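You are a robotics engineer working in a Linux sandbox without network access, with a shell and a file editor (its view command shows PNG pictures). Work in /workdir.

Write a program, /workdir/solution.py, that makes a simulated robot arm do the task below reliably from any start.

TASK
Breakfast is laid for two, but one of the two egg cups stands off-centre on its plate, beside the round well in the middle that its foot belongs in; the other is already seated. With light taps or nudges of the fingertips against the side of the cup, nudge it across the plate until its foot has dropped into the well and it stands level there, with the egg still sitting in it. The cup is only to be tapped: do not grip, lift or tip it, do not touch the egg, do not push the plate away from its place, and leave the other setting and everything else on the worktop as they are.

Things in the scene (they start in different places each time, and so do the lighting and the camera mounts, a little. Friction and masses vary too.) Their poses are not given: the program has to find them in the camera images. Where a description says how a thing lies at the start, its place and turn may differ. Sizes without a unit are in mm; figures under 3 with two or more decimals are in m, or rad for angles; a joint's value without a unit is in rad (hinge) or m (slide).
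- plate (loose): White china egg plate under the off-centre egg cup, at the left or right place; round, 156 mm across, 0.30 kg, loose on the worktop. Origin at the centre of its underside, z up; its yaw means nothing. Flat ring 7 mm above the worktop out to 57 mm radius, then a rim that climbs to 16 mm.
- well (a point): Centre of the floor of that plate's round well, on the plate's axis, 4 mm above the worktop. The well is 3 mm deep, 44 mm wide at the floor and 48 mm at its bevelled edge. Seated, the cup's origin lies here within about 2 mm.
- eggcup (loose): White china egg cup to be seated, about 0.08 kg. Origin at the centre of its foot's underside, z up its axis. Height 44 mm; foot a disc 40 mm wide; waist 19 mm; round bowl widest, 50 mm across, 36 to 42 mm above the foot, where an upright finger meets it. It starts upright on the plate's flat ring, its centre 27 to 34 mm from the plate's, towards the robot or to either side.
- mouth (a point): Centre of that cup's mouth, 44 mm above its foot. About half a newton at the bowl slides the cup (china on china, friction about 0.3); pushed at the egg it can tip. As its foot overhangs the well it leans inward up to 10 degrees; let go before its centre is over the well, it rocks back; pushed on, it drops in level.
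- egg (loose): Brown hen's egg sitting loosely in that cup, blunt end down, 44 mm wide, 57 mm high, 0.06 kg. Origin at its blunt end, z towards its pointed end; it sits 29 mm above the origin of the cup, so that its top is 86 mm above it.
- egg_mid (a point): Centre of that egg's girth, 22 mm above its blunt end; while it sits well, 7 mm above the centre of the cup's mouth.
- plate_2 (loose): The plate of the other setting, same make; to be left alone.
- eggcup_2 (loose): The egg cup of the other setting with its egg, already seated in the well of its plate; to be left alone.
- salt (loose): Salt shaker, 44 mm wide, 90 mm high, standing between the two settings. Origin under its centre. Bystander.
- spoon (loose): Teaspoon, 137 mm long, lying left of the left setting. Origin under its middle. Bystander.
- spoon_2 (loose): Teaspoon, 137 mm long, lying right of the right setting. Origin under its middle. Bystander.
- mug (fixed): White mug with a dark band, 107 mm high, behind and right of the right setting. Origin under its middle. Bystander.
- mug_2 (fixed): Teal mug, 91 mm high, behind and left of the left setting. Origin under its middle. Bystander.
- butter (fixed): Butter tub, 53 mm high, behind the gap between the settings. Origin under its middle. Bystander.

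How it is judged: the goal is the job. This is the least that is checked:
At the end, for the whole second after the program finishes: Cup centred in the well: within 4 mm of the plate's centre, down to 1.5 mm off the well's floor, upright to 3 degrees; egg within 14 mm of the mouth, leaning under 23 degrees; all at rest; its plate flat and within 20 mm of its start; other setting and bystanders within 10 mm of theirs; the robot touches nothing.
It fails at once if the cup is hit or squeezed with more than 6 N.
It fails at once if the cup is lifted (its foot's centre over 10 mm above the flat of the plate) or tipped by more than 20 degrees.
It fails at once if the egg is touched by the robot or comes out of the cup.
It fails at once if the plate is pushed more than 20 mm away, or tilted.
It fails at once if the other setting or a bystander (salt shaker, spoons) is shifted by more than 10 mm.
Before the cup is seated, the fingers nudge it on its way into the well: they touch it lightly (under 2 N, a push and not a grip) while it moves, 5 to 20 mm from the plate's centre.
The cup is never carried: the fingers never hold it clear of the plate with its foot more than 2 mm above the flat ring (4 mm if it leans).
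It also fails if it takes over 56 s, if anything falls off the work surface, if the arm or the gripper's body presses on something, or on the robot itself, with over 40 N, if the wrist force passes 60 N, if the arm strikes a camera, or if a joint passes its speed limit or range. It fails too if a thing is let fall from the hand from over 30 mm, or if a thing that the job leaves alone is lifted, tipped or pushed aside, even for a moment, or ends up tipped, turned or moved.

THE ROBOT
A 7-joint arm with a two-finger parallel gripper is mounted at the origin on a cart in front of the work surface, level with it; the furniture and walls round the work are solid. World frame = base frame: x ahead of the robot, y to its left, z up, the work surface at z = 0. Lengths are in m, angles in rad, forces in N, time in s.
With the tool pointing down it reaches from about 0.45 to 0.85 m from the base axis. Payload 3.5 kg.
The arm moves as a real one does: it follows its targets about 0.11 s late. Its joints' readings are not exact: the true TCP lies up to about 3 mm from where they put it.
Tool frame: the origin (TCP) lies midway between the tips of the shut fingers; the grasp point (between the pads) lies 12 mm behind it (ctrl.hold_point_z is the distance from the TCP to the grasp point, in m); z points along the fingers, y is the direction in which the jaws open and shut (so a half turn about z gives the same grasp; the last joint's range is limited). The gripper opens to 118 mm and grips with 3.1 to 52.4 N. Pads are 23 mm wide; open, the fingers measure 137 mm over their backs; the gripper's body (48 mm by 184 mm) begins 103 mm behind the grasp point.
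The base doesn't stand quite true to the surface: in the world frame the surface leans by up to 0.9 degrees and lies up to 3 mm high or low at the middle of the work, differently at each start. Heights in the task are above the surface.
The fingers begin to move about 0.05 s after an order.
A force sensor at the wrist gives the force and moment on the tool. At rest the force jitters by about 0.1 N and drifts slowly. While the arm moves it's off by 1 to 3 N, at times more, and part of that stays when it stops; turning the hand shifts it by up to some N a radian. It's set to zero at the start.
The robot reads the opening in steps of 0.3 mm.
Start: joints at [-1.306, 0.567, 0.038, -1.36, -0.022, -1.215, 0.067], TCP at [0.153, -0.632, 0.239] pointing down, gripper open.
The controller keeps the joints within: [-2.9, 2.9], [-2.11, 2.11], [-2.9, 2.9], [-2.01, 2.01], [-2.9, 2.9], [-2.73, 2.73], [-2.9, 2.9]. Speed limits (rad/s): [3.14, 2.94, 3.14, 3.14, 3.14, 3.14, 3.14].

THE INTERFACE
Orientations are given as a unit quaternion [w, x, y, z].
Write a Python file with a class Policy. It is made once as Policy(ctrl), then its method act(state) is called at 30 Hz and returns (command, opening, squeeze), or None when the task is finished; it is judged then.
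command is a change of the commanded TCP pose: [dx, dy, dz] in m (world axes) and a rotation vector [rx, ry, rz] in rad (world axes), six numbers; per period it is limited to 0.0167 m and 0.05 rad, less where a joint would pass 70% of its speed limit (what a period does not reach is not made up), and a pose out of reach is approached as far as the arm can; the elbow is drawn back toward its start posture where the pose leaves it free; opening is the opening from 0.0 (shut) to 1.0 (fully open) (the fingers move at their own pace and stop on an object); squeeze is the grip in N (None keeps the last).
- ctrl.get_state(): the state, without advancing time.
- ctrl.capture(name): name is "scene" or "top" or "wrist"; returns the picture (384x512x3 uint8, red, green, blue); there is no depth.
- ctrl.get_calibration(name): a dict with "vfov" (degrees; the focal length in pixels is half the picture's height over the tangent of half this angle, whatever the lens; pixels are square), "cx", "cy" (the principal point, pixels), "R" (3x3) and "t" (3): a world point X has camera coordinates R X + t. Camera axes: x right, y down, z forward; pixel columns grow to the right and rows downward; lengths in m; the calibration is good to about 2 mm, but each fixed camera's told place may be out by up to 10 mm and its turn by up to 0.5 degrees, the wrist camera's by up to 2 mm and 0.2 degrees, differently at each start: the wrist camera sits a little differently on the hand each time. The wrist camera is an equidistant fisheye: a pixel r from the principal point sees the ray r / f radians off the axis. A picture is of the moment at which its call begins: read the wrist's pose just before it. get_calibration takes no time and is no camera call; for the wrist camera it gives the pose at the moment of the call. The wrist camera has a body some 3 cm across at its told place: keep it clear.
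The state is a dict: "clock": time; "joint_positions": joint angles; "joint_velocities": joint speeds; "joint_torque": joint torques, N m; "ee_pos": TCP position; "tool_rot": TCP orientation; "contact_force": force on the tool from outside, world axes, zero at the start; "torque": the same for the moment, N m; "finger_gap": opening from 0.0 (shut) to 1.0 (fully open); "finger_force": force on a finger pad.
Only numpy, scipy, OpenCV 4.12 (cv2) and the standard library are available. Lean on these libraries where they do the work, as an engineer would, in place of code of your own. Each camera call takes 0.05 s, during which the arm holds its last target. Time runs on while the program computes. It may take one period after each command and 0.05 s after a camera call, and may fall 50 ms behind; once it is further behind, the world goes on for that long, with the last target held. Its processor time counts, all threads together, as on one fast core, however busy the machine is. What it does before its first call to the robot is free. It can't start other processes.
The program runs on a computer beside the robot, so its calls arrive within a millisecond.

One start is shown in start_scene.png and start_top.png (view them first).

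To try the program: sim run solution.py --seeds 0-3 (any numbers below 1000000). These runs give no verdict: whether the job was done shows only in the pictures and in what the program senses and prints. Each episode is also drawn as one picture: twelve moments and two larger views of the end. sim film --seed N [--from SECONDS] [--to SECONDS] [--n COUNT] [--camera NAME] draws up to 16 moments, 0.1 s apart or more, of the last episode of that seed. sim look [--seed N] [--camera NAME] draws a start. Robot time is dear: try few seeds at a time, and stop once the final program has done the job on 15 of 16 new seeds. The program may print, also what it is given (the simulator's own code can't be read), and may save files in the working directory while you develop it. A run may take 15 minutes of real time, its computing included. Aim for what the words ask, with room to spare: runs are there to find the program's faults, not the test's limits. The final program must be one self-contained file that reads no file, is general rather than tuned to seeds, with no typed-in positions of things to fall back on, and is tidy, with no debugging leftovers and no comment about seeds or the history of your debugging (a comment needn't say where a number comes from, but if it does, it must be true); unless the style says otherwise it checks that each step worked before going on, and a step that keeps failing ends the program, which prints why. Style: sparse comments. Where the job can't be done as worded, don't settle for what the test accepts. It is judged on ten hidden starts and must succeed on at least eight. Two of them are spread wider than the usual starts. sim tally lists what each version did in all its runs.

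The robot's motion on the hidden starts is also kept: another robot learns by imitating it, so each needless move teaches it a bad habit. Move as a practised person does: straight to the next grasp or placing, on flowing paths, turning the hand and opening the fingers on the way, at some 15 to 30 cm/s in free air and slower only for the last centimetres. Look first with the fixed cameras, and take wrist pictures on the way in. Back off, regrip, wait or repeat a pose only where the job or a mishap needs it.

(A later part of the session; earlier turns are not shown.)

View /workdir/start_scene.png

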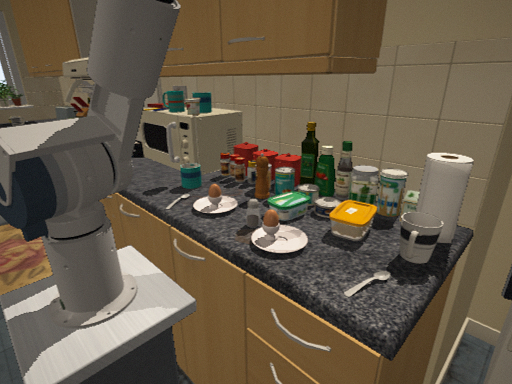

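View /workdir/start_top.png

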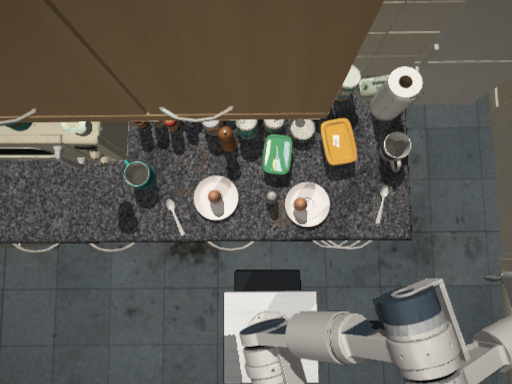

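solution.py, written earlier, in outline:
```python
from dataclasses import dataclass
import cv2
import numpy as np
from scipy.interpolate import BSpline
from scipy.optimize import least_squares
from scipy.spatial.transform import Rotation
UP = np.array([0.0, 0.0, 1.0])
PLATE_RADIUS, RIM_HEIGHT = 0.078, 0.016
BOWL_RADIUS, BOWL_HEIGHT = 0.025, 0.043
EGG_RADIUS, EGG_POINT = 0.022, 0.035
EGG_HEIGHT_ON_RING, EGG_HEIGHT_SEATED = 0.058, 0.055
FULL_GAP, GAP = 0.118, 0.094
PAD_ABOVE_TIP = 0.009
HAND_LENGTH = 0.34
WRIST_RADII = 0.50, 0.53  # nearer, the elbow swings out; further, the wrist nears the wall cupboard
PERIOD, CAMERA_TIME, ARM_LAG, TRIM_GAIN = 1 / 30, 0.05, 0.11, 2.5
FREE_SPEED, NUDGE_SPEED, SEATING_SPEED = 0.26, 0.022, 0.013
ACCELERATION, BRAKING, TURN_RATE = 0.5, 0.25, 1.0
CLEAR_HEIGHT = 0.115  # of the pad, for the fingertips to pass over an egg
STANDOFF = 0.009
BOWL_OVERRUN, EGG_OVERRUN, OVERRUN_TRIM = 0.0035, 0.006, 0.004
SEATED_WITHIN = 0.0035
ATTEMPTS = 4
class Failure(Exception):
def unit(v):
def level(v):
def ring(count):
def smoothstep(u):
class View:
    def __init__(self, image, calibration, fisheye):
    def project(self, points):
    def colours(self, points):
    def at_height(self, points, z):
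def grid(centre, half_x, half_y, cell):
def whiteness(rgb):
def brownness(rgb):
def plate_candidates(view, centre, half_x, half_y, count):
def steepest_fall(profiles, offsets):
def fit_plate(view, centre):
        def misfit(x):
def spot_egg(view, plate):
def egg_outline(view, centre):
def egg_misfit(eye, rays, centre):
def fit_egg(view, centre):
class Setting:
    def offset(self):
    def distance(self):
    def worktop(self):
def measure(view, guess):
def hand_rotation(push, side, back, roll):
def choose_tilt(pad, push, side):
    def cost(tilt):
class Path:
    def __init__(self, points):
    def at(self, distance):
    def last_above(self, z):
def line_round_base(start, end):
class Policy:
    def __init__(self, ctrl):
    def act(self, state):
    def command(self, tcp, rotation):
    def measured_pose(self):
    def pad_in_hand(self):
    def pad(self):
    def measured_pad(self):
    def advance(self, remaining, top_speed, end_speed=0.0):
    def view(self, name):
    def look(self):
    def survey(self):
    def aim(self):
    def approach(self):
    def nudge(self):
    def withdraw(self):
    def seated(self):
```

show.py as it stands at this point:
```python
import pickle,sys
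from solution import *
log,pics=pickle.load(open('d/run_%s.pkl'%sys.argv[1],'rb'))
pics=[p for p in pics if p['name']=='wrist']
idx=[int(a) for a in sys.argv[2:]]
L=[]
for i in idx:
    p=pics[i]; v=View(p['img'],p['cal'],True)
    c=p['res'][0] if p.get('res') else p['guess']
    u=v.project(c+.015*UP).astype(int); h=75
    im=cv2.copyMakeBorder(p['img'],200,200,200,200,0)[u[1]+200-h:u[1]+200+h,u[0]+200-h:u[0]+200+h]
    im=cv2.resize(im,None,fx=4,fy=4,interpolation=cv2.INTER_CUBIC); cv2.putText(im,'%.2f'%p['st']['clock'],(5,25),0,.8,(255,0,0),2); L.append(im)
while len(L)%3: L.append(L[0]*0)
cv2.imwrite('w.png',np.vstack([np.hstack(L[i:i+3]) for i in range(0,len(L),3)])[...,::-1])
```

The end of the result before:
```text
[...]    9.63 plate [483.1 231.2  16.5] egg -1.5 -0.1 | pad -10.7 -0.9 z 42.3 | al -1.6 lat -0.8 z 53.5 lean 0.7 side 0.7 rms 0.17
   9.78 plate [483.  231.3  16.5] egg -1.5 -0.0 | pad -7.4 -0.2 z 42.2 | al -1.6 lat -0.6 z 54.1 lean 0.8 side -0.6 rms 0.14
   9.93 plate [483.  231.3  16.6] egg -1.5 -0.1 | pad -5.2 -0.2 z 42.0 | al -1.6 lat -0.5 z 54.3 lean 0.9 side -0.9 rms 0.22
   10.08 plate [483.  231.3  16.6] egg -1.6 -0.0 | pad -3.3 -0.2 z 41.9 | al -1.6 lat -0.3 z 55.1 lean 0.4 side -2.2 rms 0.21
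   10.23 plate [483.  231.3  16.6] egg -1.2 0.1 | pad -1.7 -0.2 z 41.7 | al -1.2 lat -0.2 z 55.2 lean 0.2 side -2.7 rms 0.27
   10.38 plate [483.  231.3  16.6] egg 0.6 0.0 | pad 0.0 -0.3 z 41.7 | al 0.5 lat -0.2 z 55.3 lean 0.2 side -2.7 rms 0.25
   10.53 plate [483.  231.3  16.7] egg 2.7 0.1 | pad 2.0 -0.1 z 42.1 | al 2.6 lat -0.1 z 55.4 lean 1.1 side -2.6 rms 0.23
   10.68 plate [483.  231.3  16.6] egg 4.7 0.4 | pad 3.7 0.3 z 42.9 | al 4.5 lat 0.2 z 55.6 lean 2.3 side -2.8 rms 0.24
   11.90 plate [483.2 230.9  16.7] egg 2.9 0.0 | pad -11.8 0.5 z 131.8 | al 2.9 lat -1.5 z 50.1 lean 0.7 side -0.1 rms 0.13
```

```bash
cd /workdir; python3 show.py 61608656 5 9 11 13 16 17 21 26 28; cat > ft.py <<'E'
import pickle,sys
from solution import *
import solution
H=[]
for k in sys.argv[1:]:
    log,pics=pickle.load(open('d/run_%s.pkl'%k,'rb')); W=[p for p in pics if p.get('res')]; n=W[-1]['push']; pl=W[-1]['res'][0]; side=W[-1]['side']
    im=np.full((300,1500,3),255,np.uint8)
    t=np.array([l[0]['clock'] for l in log]);F=np.array([l[0]['contact_force'] for l in log])
    off=np.array([0,-side*GAP/2,-PAD_ABOVE_TIP])
    P=np.array([l[0]['ee_pos']+Rotation.from_quat(l[0]['tool_rot'],scalar_first=True).apply(off) for l in log])-pl
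    C=np.array([l[1]+Rotation.from_quat(l[2]).apply(off) for l in log])-pl
    m=(P[:,2]<0.04); t0=t[m][0]; m=(t>t0)&(t<t0+4.5)
    X=(t[m]-t0)*330
    for y in range(-7,8): cv2.line(im,(0,150-20*y),(1500,150-20*y),(220,)*3 if y else (0,0,0))
    def pl_(y,c): cv2.polylines(im,[np.c_[X,150-20*y].astype(np.int32)],False,c,1,cv2.LINE_AA)
    F=F[m]-F[m][10:16].mean(0)
    pl_(-F@n*2,(0,0,255));pl_(F[:,2]*2,(255,0,0));pl_((P[m]@n*1e3+25)/5,(0,150,0));pl_(P[m][:,2]*1e3+16-43,(0,0,0));pl_(C[m][:,2]*1e3+16-43,(150,150,150));pl_(P[m]@np.cross(UP,n)*1e3,(200,0,200))
    cv2.putText(im,k+' red Fpush blue Fz (0.5N/div) green along (5mm/div) black z grey zcmd magenta lat',(5,15),0,.5,(0,0,0))
    H.append(im)
cv2.imwrite('f.png',np.vstack(H))
E
python3 ft.py 61785801 53040361 61608656 61156162
```

View /workdir/w.png

View /workdir/f.png

View /workdir/pics/film_17_111.png

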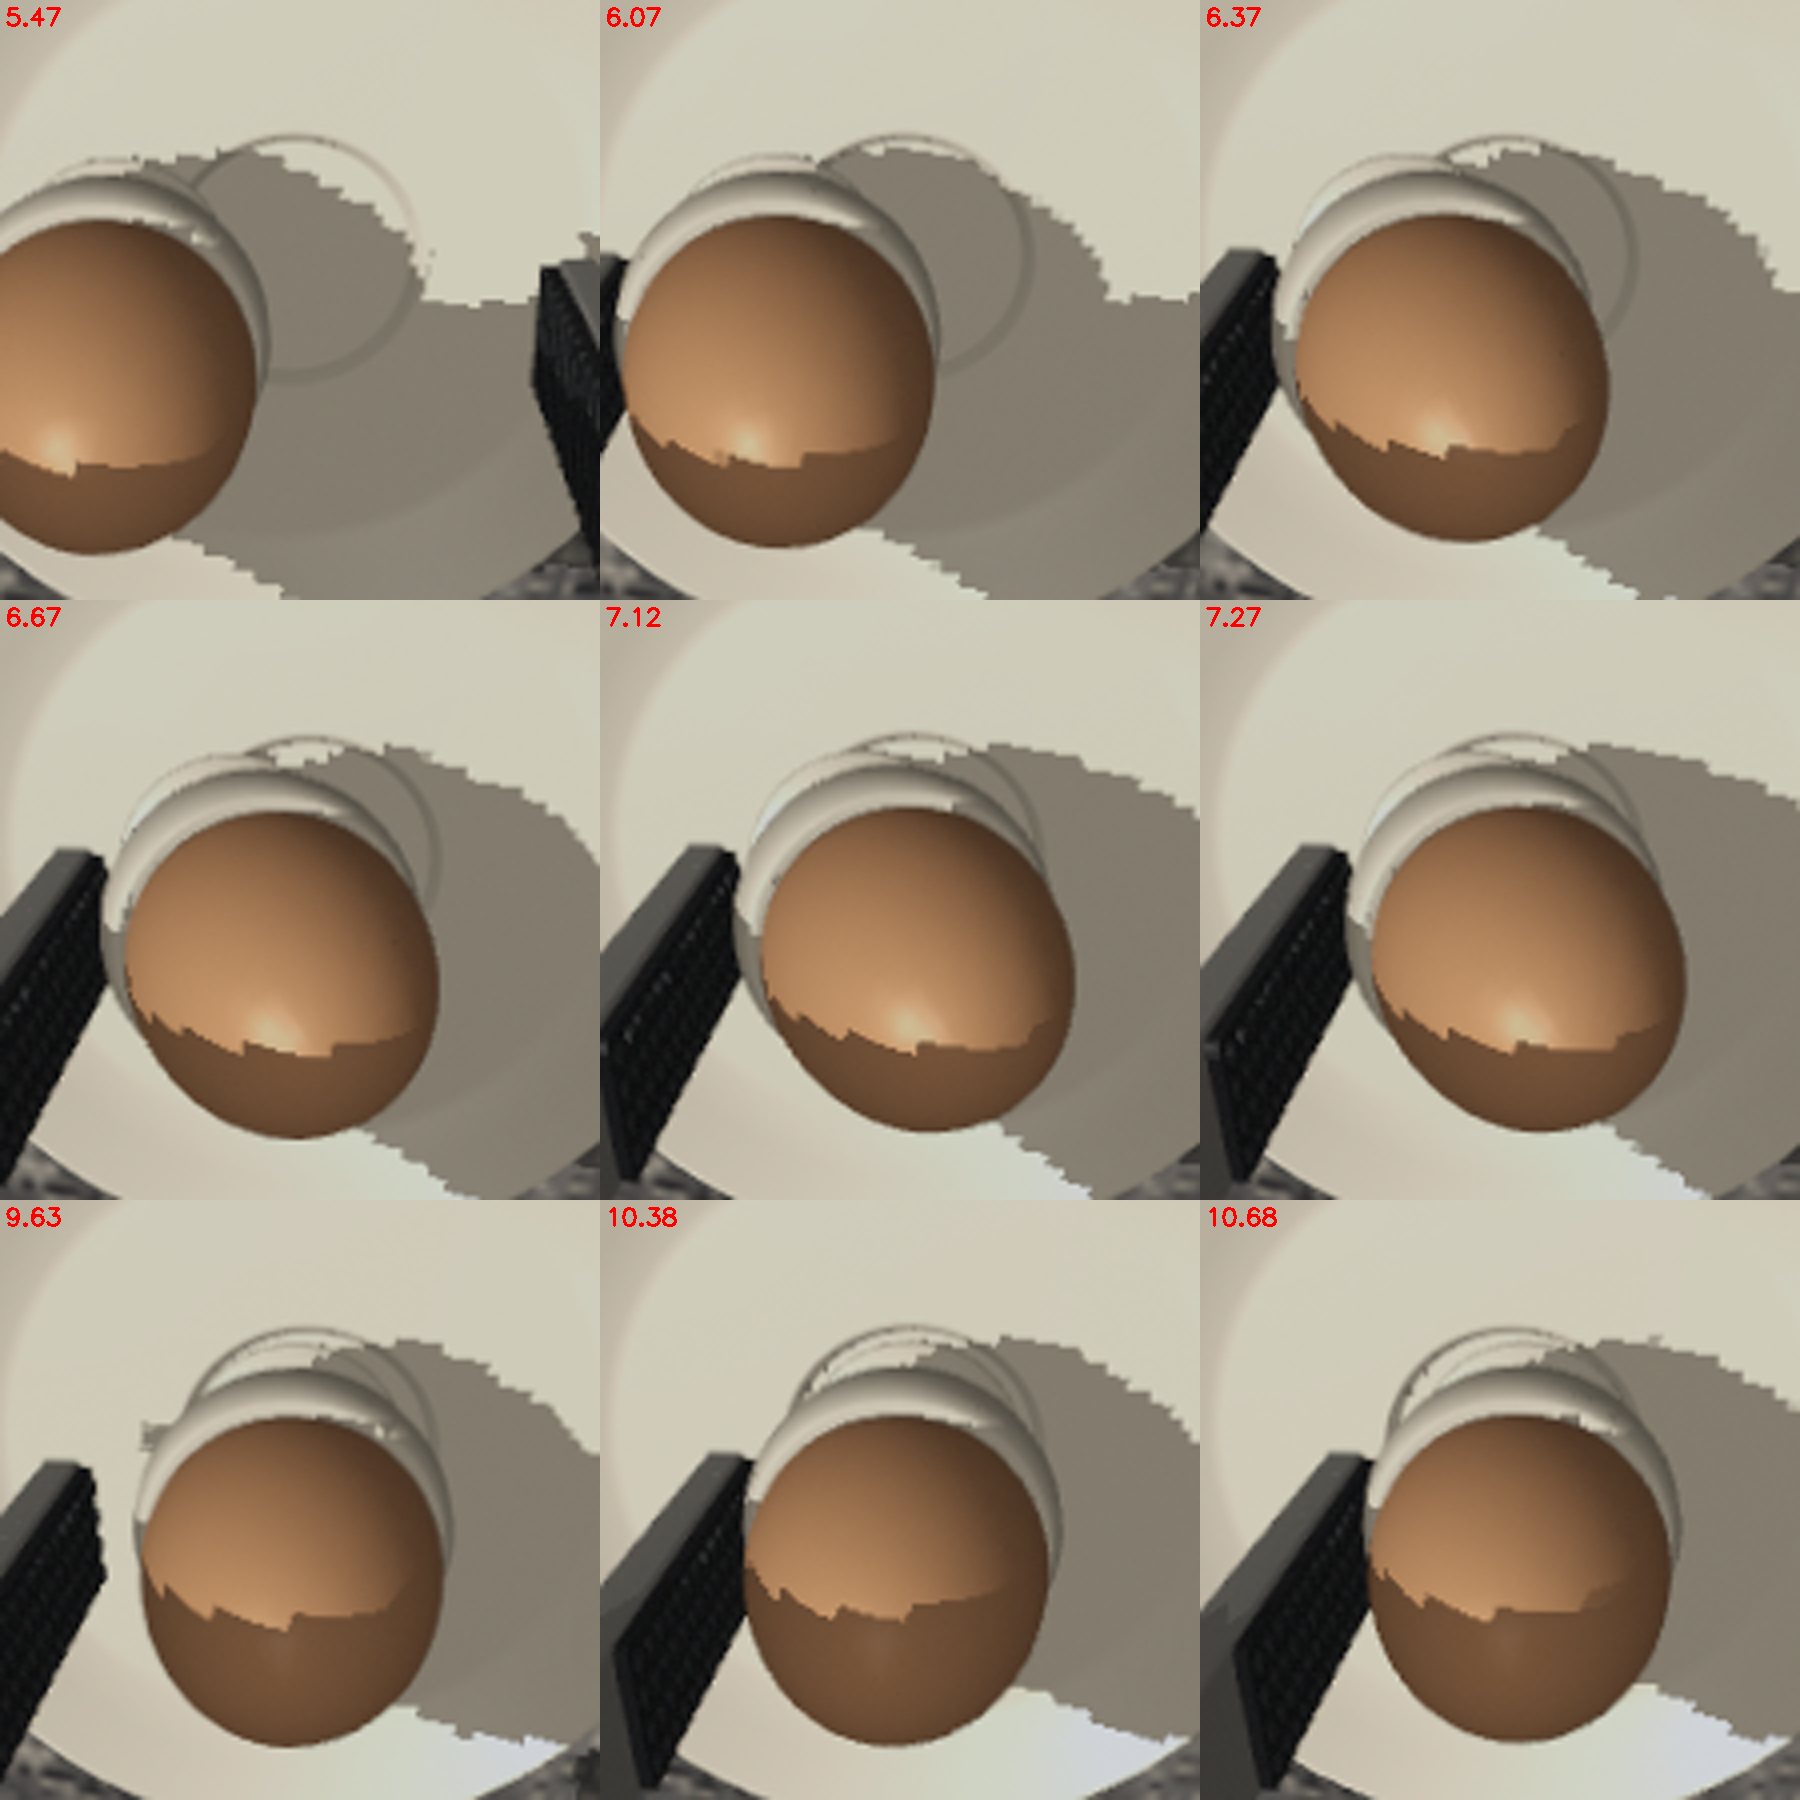

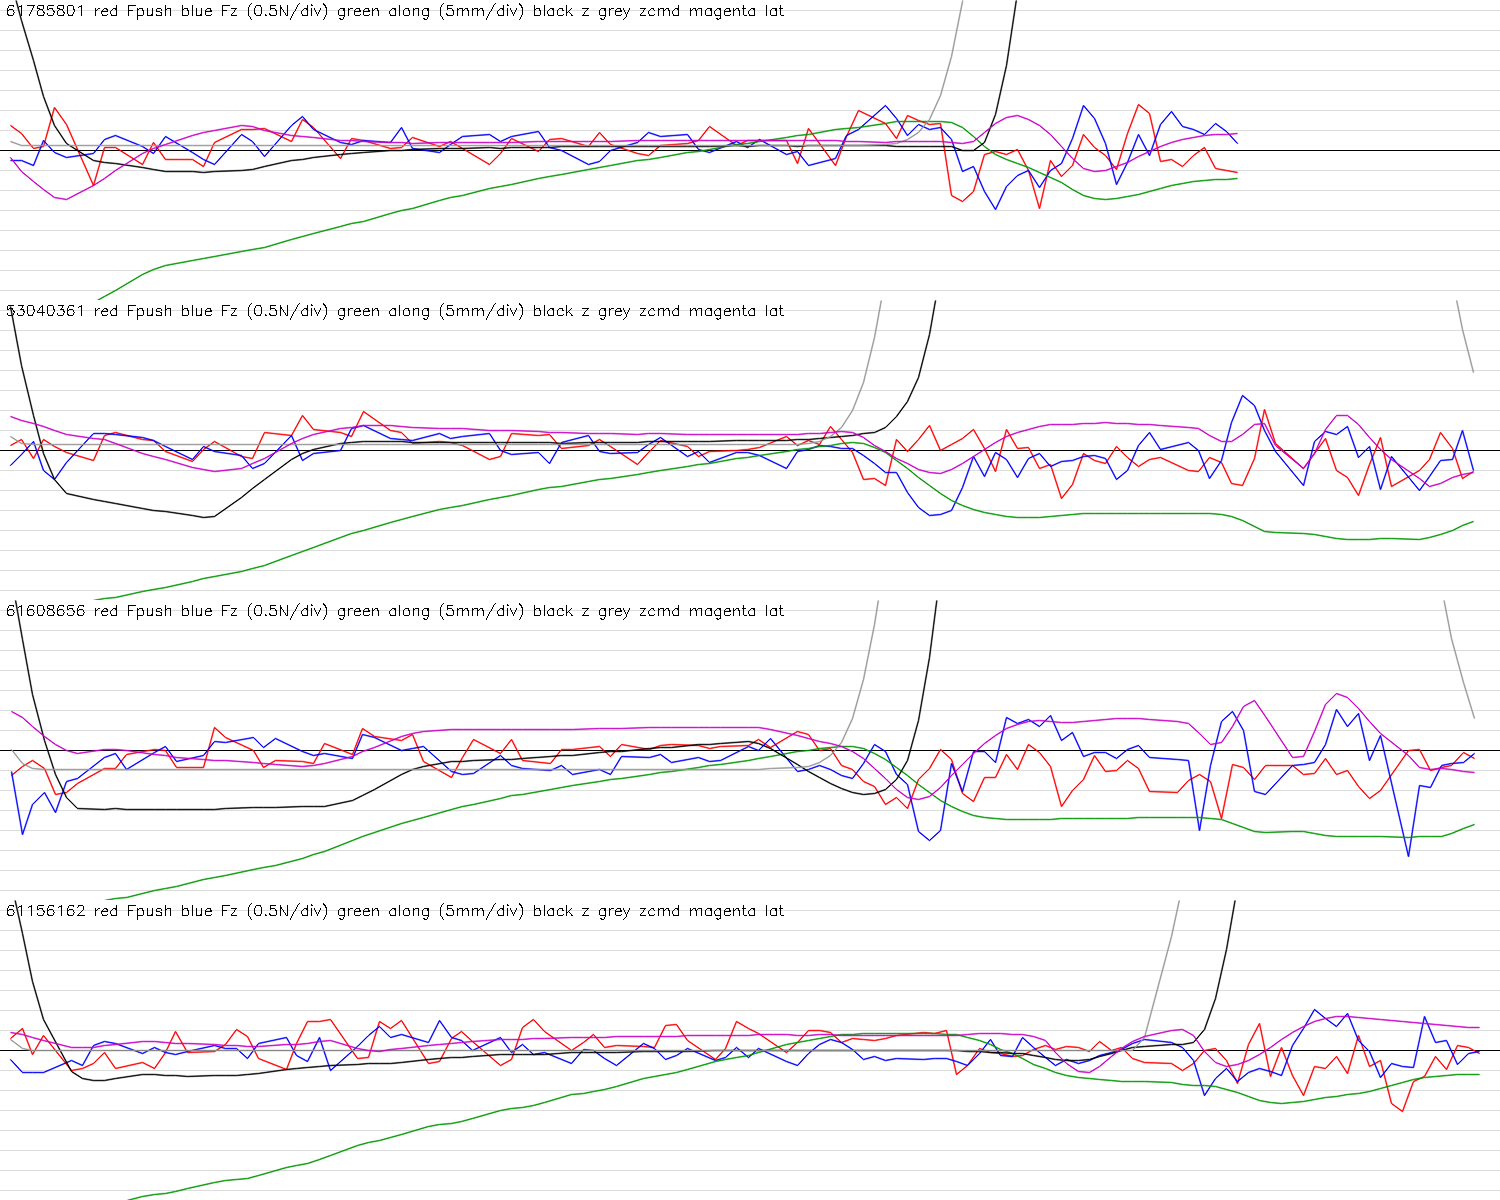

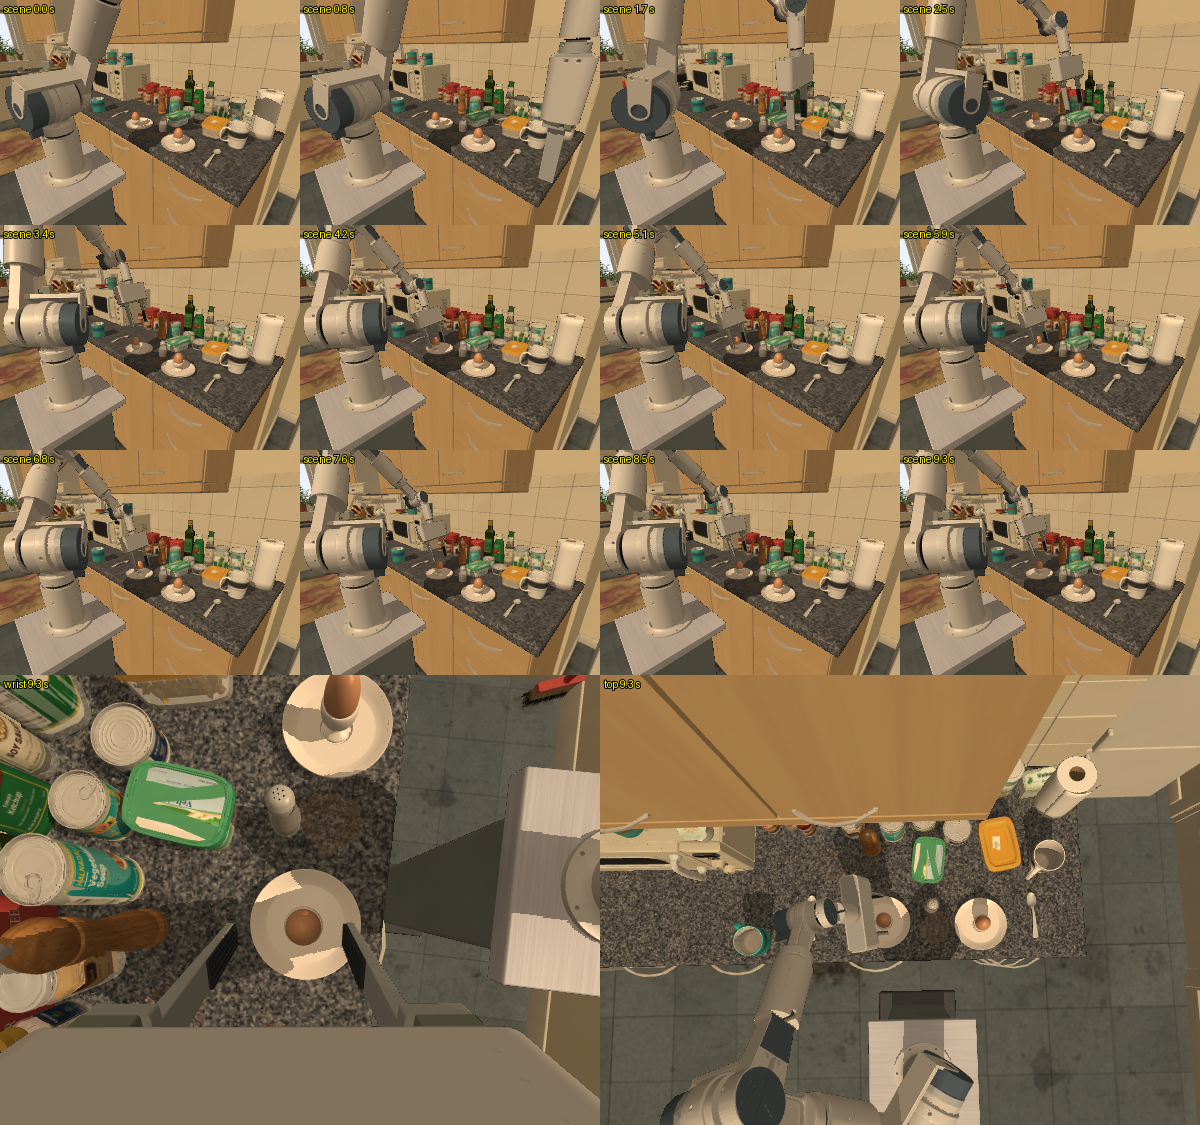

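```bash
cd /workdir; cat > t3.py <<'E'
import pickle,sys,glob
from solution import *
import solution
np.set_printoptions(precision=2,suppress=True,linewidth=200)
ls=solution.least_squares; last=[]
def spy(*a,**k):
    r=ls(*a,**k); last.append(r); return r
solution.least_squares=spy
L=[]
for f in sys.argv[1:] or glob.glob('d/run_*.pkl'):
    log,pics=pickle.load(open(f,'rb')); out=[]
    for p in pics:
        if p['name']!='wrist': continue
        last.clear(); v=View(p['img'],p['cal'],True); g=plate_candidates(v,p['guess'],.04,.04,1)[0]; r=measure(v,g)
        out.append('%d/%d%s'%(100*np.mean(abs(last[1].fun)<.8),100*np.mean(abs(last[2].fun)<2) if len(last)>2 else -1,'' if r else '!'))
        if not r:
            im=p['img'].copy()
            for u in v.project(last[1].x+ring(60)*PLATE_RADIUS): cv2.circle(im,tuple(int(a) for a in u),1,(255,0,0))
            L.append(cv2.resize(im,None,fx=1.5,fy=1.5))
    print(f,*out)
if L: cv2.imwrite('w.png',np.hstack(L[:3])[...,::-1])
E
python3 t3.py
```

View /workdir/w.png

```text
d/run_61156162.pkl 87/100 96/100 98/100 81/100 85/100 80/100 82/100 80/100 83/100 75/85 81/81 84/85 83/92 84/100 82/100 84/100 97/100
d/run_53040361.pkl 87/100 100/100 95/100 87/100 90/100 90/100 90/100 93/100 90/100 88/100 88/100 89/91 89/91 89/87 91/88 90/90 90/88 95/87 95/100 95/100 93/100 90/100 90/100 90/100 90/100 94/100 95/100 94/100 94/100 95/100 96/100 97/100 90/100 94/100 90/100 94/100 96/100 95/100 95/100 94/100 95/100
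d/run_61608656.pkl 92/100 100/100 92/100 90/100 90/100 90/100 90/100 90/100 89/100 89/100 89/100 90/86 88/86 90/83 90/83 91/81 89/81 91/83 94/100 96/100 92/100 90/100 89/100 90/100 89/100 94/100 94/100 95/100 94/100 95/100
d/run_61785801.pkl 75/80 95/100 95/100 90/100 34/-1! 35/-1! 90/100 89/100 91/100 87/100 30/-1! 88/100 89/100 88/100 91/100 90/100 90/100 90/100 97/100 94/100 95/100
```

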